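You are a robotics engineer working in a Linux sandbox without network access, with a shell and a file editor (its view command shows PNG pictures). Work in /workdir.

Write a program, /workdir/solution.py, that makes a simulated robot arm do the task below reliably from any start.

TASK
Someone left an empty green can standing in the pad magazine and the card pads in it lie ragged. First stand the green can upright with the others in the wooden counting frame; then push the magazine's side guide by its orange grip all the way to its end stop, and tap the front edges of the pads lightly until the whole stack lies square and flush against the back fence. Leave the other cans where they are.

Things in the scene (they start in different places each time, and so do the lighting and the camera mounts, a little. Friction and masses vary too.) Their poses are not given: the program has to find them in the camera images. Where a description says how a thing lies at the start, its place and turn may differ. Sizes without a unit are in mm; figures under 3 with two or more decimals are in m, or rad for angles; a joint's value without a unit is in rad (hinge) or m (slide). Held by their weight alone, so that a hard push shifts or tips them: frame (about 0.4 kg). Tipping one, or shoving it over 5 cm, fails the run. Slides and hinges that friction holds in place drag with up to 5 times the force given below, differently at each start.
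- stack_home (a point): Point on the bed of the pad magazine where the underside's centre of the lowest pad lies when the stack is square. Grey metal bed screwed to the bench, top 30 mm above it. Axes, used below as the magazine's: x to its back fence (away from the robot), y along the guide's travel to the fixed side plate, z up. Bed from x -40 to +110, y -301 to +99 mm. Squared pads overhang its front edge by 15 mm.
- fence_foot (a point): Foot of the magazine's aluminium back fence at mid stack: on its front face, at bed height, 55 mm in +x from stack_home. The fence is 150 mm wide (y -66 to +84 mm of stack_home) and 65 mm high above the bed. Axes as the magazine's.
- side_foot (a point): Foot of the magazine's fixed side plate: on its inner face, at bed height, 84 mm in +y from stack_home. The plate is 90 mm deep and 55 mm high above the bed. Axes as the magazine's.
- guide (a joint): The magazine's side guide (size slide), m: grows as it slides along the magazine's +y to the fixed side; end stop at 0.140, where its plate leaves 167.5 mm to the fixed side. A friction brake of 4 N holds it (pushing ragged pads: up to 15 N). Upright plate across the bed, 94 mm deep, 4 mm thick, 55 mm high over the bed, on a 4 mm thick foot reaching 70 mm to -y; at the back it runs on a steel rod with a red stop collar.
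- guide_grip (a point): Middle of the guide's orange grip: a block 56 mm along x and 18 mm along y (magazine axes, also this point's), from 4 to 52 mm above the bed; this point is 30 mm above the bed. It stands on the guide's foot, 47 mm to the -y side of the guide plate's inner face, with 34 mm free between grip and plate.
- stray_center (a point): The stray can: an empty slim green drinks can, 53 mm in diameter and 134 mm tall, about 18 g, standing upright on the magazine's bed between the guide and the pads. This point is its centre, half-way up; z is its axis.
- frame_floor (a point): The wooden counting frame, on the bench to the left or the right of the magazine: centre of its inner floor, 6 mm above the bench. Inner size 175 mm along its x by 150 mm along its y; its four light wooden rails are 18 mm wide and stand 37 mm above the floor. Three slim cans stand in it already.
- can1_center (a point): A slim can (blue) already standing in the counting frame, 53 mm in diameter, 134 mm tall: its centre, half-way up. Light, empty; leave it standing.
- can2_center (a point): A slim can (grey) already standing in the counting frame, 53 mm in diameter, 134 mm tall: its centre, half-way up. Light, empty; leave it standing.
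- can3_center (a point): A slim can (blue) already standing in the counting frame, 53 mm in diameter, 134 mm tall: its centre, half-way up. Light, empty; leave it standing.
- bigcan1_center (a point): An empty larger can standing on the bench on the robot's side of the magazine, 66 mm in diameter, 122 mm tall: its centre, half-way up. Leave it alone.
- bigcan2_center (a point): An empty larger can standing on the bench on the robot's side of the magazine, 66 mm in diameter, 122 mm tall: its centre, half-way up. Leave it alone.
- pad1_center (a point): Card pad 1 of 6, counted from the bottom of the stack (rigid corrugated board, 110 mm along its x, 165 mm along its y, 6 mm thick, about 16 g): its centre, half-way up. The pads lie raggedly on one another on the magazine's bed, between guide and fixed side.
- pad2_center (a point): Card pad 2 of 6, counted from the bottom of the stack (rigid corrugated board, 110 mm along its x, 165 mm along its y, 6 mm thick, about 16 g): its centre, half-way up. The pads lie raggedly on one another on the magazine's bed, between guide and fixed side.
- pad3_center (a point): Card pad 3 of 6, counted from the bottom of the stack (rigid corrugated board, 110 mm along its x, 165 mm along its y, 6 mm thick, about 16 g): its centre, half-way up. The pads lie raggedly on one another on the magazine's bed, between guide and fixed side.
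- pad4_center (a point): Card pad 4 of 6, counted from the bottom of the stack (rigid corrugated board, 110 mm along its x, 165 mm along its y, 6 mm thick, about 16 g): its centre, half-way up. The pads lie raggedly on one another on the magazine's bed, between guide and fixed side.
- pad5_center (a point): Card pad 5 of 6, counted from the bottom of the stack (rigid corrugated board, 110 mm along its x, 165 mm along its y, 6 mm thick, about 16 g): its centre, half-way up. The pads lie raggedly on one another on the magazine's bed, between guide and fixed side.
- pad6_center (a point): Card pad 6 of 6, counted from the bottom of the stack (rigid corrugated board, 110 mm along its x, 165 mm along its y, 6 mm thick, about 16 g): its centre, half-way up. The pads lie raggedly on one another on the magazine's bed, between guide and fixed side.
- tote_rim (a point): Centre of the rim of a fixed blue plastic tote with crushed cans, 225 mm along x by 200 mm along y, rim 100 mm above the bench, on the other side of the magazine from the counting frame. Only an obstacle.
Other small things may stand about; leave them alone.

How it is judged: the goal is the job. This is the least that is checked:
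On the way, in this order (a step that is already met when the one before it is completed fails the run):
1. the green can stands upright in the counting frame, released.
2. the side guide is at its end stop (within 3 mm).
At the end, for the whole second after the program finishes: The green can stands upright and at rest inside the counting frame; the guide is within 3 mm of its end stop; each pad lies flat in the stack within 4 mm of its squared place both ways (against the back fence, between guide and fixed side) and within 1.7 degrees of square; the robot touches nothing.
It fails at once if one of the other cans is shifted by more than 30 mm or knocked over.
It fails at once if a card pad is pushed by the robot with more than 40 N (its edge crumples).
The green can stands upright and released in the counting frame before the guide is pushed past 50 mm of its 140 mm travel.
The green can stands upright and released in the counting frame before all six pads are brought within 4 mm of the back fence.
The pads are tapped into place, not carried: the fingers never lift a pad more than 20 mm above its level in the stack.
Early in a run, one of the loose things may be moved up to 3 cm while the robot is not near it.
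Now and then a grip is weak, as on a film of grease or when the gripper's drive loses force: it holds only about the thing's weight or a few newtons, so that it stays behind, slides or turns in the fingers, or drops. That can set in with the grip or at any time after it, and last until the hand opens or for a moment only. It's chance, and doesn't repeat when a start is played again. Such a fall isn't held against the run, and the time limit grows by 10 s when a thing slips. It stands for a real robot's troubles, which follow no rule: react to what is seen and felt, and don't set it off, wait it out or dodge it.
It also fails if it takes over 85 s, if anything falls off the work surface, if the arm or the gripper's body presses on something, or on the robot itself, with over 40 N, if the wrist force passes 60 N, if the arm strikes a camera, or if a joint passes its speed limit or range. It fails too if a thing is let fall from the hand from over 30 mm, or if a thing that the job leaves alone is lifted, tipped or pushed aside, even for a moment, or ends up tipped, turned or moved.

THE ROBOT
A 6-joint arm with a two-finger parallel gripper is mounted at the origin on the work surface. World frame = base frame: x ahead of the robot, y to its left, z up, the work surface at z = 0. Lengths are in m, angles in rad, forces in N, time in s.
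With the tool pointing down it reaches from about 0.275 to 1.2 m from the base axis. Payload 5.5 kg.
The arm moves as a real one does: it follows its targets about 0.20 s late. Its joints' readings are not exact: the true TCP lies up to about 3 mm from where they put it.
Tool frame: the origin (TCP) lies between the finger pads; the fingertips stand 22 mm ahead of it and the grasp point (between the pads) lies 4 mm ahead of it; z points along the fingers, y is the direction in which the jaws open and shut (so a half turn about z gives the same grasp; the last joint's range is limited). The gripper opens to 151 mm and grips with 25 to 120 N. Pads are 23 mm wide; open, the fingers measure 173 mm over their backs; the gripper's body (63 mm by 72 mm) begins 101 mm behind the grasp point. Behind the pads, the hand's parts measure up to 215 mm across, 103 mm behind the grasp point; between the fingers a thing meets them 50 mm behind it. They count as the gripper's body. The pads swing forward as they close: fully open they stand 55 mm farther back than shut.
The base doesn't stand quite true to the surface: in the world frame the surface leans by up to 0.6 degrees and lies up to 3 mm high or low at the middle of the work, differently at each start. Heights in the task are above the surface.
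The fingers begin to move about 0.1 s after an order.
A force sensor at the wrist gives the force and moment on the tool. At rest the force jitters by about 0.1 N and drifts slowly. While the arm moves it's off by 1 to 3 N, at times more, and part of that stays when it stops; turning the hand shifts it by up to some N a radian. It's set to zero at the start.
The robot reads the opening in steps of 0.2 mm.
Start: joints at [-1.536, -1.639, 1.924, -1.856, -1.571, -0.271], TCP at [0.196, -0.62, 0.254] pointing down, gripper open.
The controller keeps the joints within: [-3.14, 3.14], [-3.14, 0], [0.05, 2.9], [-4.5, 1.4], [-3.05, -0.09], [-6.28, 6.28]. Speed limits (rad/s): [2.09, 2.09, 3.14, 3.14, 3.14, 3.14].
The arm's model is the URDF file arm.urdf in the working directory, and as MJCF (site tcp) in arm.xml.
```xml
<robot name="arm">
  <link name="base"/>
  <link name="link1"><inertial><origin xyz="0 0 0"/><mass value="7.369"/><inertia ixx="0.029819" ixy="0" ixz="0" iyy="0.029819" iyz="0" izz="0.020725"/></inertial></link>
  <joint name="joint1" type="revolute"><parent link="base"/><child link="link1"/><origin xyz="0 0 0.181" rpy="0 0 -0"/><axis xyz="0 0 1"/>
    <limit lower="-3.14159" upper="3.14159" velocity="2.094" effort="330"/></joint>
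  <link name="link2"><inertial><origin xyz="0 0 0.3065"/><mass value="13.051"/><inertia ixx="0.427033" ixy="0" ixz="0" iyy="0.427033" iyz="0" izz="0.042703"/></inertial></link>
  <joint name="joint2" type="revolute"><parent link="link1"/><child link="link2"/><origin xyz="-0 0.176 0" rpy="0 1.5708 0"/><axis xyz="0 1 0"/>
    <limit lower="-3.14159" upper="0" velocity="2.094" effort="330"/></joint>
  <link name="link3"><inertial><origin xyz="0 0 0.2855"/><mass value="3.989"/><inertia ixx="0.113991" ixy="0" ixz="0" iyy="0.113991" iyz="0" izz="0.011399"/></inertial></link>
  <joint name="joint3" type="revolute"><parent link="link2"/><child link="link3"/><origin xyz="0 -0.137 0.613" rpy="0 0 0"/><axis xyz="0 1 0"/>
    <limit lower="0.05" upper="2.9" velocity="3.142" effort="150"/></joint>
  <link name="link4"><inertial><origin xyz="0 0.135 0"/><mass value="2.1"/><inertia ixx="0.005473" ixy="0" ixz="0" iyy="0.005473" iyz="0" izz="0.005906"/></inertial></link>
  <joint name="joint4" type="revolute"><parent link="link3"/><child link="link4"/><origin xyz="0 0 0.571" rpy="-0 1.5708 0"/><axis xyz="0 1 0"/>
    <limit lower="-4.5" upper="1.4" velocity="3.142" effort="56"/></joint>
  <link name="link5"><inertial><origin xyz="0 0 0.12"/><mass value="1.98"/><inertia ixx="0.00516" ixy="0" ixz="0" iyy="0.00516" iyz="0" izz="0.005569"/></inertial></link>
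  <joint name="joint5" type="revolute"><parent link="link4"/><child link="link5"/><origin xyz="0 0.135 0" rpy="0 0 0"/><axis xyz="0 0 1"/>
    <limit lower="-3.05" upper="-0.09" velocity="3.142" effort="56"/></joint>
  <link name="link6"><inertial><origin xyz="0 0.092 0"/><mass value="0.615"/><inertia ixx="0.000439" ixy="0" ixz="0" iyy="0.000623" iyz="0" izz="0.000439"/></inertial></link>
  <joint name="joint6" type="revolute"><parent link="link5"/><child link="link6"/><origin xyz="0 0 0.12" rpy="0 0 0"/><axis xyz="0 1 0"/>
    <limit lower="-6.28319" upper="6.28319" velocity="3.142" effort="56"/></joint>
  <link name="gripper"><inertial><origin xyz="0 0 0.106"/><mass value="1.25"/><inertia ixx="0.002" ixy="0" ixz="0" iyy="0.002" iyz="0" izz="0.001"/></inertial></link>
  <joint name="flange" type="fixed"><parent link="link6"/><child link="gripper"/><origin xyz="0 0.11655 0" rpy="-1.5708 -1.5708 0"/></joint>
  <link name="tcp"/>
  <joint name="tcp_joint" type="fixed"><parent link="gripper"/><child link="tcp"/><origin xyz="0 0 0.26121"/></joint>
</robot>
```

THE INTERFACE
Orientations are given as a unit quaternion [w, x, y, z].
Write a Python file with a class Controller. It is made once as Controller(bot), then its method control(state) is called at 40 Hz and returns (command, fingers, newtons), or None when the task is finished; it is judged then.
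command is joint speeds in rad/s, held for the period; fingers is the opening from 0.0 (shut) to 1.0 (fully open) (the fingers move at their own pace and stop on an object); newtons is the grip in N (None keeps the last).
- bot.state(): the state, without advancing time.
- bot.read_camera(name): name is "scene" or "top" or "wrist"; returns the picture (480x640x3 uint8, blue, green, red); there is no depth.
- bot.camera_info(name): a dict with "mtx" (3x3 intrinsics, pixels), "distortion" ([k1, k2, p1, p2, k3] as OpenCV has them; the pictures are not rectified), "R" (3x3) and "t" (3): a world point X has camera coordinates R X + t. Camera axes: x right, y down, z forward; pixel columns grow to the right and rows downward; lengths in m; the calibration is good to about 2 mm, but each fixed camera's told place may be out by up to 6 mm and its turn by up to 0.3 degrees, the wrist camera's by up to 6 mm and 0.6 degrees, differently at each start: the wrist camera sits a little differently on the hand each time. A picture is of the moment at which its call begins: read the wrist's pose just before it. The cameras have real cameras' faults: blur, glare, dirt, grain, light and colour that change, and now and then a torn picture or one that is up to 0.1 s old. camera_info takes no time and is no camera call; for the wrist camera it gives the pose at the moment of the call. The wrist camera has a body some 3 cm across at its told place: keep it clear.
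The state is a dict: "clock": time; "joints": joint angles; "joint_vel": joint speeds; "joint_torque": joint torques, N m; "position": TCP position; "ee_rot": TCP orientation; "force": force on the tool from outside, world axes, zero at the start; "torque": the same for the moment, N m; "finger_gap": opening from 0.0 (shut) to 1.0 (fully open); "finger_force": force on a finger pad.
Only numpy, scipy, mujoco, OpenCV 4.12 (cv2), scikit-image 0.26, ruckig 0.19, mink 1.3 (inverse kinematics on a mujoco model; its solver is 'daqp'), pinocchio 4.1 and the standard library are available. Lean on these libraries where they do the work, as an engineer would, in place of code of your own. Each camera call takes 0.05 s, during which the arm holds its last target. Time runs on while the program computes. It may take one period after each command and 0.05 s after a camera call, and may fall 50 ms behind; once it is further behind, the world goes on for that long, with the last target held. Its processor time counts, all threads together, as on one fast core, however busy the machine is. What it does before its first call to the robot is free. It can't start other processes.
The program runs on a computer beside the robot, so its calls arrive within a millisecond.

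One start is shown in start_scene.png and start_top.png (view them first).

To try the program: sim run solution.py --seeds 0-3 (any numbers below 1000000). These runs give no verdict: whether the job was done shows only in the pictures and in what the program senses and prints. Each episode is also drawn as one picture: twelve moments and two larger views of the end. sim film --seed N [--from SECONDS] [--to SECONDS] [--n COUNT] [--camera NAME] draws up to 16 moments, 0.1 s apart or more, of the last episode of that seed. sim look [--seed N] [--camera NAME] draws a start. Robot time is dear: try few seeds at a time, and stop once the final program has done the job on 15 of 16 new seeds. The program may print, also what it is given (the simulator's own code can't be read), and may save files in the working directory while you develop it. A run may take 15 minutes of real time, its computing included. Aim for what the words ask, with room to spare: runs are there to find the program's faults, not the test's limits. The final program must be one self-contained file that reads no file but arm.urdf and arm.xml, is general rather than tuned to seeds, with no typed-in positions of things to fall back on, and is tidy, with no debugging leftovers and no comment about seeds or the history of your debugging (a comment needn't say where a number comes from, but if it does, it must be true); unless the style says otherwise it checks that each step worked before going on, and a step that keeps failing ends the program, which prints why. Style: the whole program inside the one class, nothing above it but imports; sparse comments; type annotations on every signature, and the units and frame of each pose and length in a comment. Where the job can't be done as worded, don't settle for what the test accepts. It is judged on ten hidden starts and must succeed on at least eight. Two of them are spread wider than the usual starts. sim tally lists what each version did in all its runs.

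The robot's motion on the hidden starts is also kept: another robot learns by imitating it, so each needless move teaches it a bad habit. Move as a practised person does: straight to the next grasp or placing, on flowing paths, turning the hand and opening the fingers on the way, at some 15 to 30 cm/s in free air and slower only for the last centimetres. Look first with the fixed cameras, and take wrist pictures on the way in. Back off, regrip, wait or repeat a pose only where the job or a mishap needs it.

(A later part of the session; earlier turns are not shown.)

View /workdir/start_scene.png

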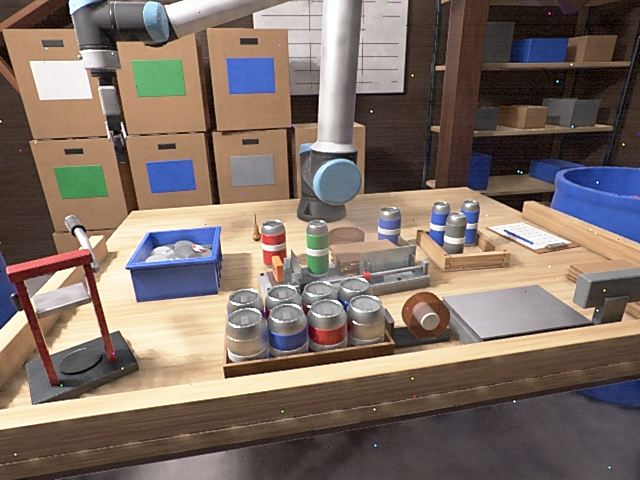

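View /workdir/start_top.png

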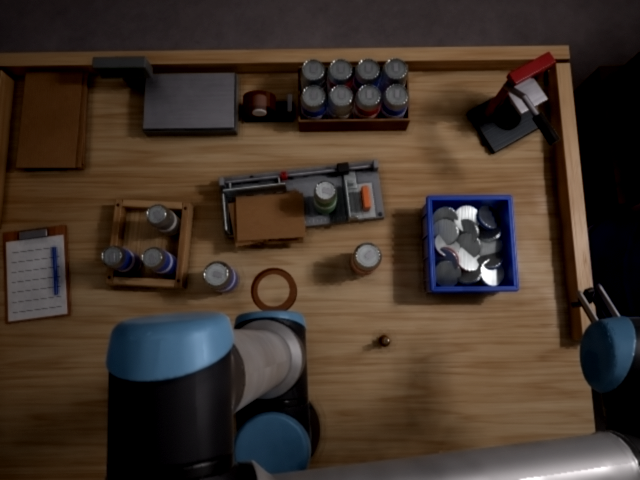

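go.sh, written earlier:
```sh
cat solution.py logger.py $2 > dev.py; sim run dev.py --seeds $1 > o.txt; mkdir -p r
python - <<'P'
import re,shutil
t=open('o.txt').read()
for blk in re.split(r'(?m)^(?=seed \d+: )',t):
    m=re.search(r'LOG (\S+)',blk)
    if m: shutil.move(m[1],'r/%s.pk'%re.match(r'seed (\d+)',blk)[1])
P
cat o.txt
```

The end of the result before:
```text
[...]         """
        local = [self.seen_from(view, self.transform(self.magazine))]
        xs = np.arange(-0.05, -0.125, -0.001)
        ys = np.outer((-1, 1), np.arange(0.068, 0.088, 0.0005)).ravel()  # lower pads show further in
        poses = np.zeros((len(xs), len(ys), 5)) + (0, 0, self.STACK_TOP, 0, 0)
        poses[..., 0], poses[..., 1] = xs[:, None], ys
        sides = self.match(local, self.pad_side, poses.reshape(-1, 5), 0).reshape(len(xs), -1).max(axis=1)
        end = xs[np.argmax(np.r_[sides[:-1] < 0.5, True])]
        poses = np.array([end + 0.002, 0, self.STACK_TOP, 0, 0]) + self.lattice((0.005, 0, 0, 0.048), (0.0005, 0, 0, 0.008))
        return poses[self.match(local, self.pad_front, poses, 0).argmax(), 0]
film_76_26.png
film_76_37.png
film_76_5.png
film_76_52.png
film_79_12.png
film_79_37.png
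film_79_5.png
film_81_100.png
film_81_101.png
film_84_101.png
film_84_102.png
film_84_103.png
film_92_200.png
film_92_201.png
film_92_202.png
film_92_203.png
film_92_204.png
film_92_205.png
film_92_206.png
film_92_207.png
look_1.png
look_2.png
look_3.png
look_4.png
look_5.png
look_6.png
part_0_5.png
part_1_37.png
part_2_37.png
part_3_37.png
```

View /workdir/pics/film_92_204.png

```bash
cd /workdir && cat logger.py ed.py go.sh; sim tally
```

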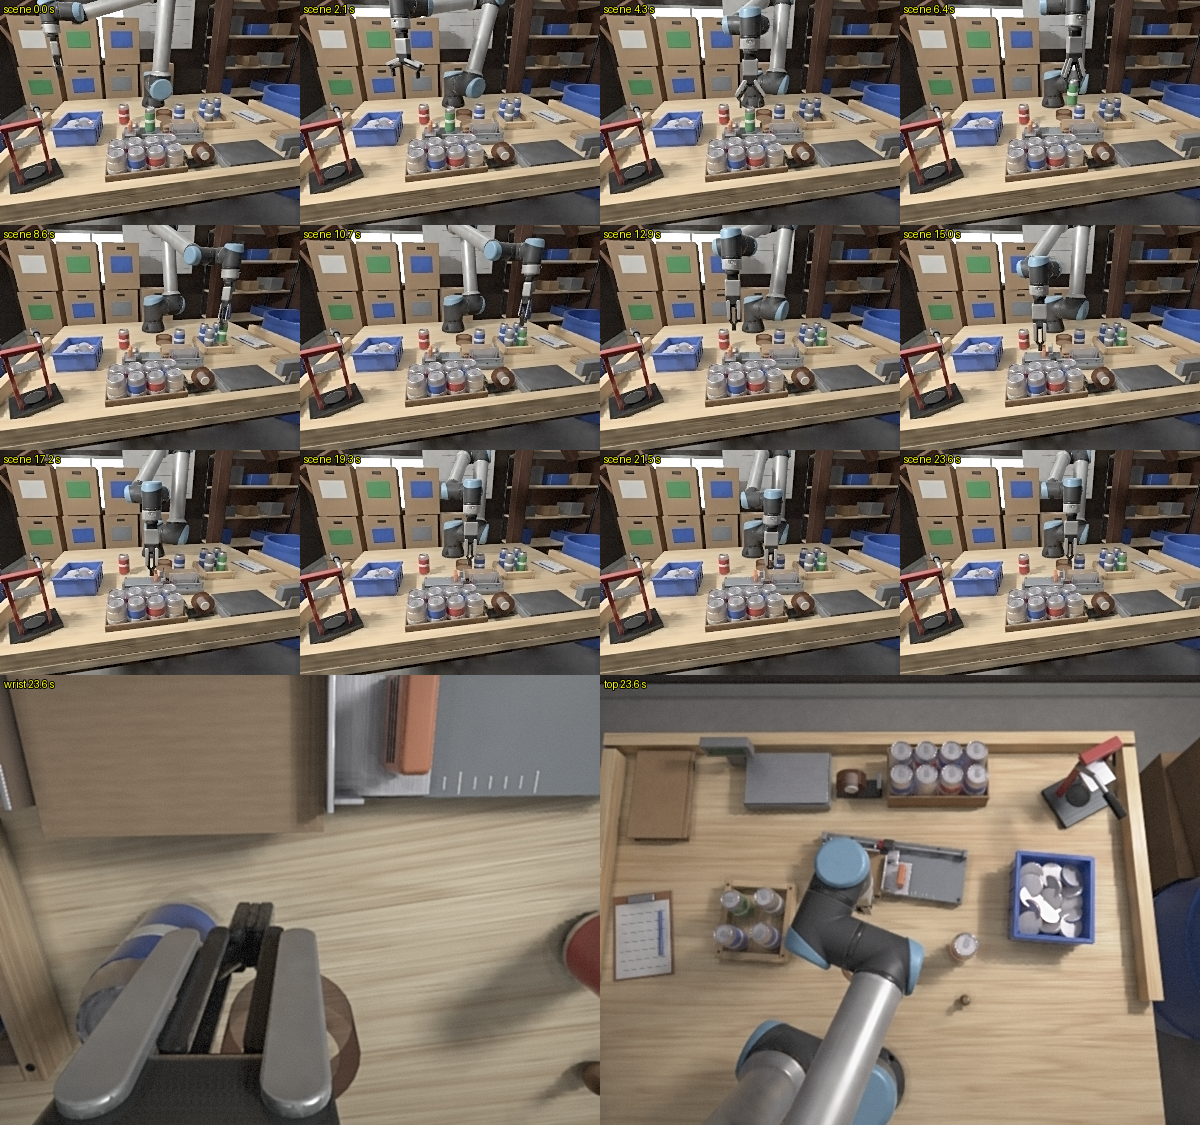

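```text

import pickle as _pk, time as _tm
np.set_printoptions(precision=4,suppress=True,linewidth=200)
_C=Controller
class _Bot:
    def __init__(s,b,f): s.b=b; s.n=0; s.f=f
    def state(s): return s.b.state()
    def camera_info(s,n): s.i=s.b.camera_info(n); return s.i
    def read_camera(s,n):
        st=s.b.state(); im=s.b.read_camera(n); _pk.dump(('pic',(n,s.i,im,st)),s.f); s.f.flush(); s.n+=1; return im
class Controller(_C):
    def __init__(s,bot):
        f=f'd/r_{_tm.time():.4f}.pk'; print('LOG',f); s.f=open(f,'wb'); super().__init__(_Bot(bot,s.f))
    def note(s,*a):
        print(f'{s.now():.2f} #{s.bot.n-1}',*[round(float(x),4) if isinstance(x,(float,np.floating)) else ' '.join(str(x).replace('np.float64','').replace('array','').split()) for x in a])
    def control(s,st):
        r=super().control(st)
        _pk.dump(('log',(st,s.goal.copy(),None if r is None else r[:2],getattr(s,'magazine',None),s.mount)),s.f); s.f.flush()
        return r
import re
s=open('solution.py').read()
def rep(a,b):
    global s
    assert s.count(a)==1,(s.count(a),a)
    s=s.replace(a,b)
def method(name,new):
    global s
    m=re.search(r'(?ms)^    def %s\(.*?(?=^    def |^    @|^    # ---|\Z)'%name,s); assert m,name
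    s=s[:m.start()]+(new.strip('\n')+'\n\n' if new else '')+s[m.end():]
def save(): open('solution.py','w').write(s.rstrip('\n')+'\n')
cat solution.py logger.py $2 > dev.py; sim run dev.py --seeds $1 > o.txt; mkdir -p r
python - <<'P'
import re,shutil
t=open('o.txt').read()
for blk in re.split(r'(?m)^(?=seed \d+: )',t):
    m=re.search(r'LOG (\S+)',blk)
    if m: shutil.move(m[1],'r/%s.pk'%re.match(r'seed (\d+)',blk)[1])
P
cat o.txt
version 1, probe0.py: 1 runs, on seeds 0; peak wrist force 0 N, highest fall 0 mm, largest shift of a thing to be left alone 0 mm
version 2, probe1.py: 1 runs, on seeds 0; peak wrist force 2 N, highest fall 0 mm, largest shift of a thing to be left alone 0 mm
version 3, probe0.py: 64 runs, on seeds 0-63; peak wrist force 0 N, highest fall 0 mm, largest shift of a thing to be left alone 0 mm
version 4, dev.py: 2 runs, on seeds 0,5; peak wrist force 61 N, highest fall 0 mm, largest shift of a thing to be left alone 2 mm
version 5, dev.py: 4 runs, on seeds 1,5,8,11; peak wrist force 57 N, highest fall 0 mm, largest shift of a thing to be left alone 0 mm
version 6, dev.py: 4 runs, on seeds 5,26,37,52; peak wrist force 32 N, highest fall 0 mm, largest shift of a thing to be left alone 0 mm
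version 7, dev.py: 3 runs, on seeds 5,12,37; peak wrist force 30 N, highest fall 0 mm, largest shift of a thing to be left alone 0 mm
version 8, dev.py: 2 runs, on seeds 100-101; peak wrist force 63 N, highest fall 95 mm, largest shift of a thing to be left alone 2 mm
version 9, dev.py: 3 runs, on seeds 101-103; peak wrist force 34 N, highest fall 98 mm, largest shift of a thing to be left alone 3 mm
version 10, dev.py: 8 runs, on seeds 200-207; peak wrist force 34 N, highest fall 0 mm, largest shift of a thing to be left alone 0 mm
The program as it stands hasn't run.
```

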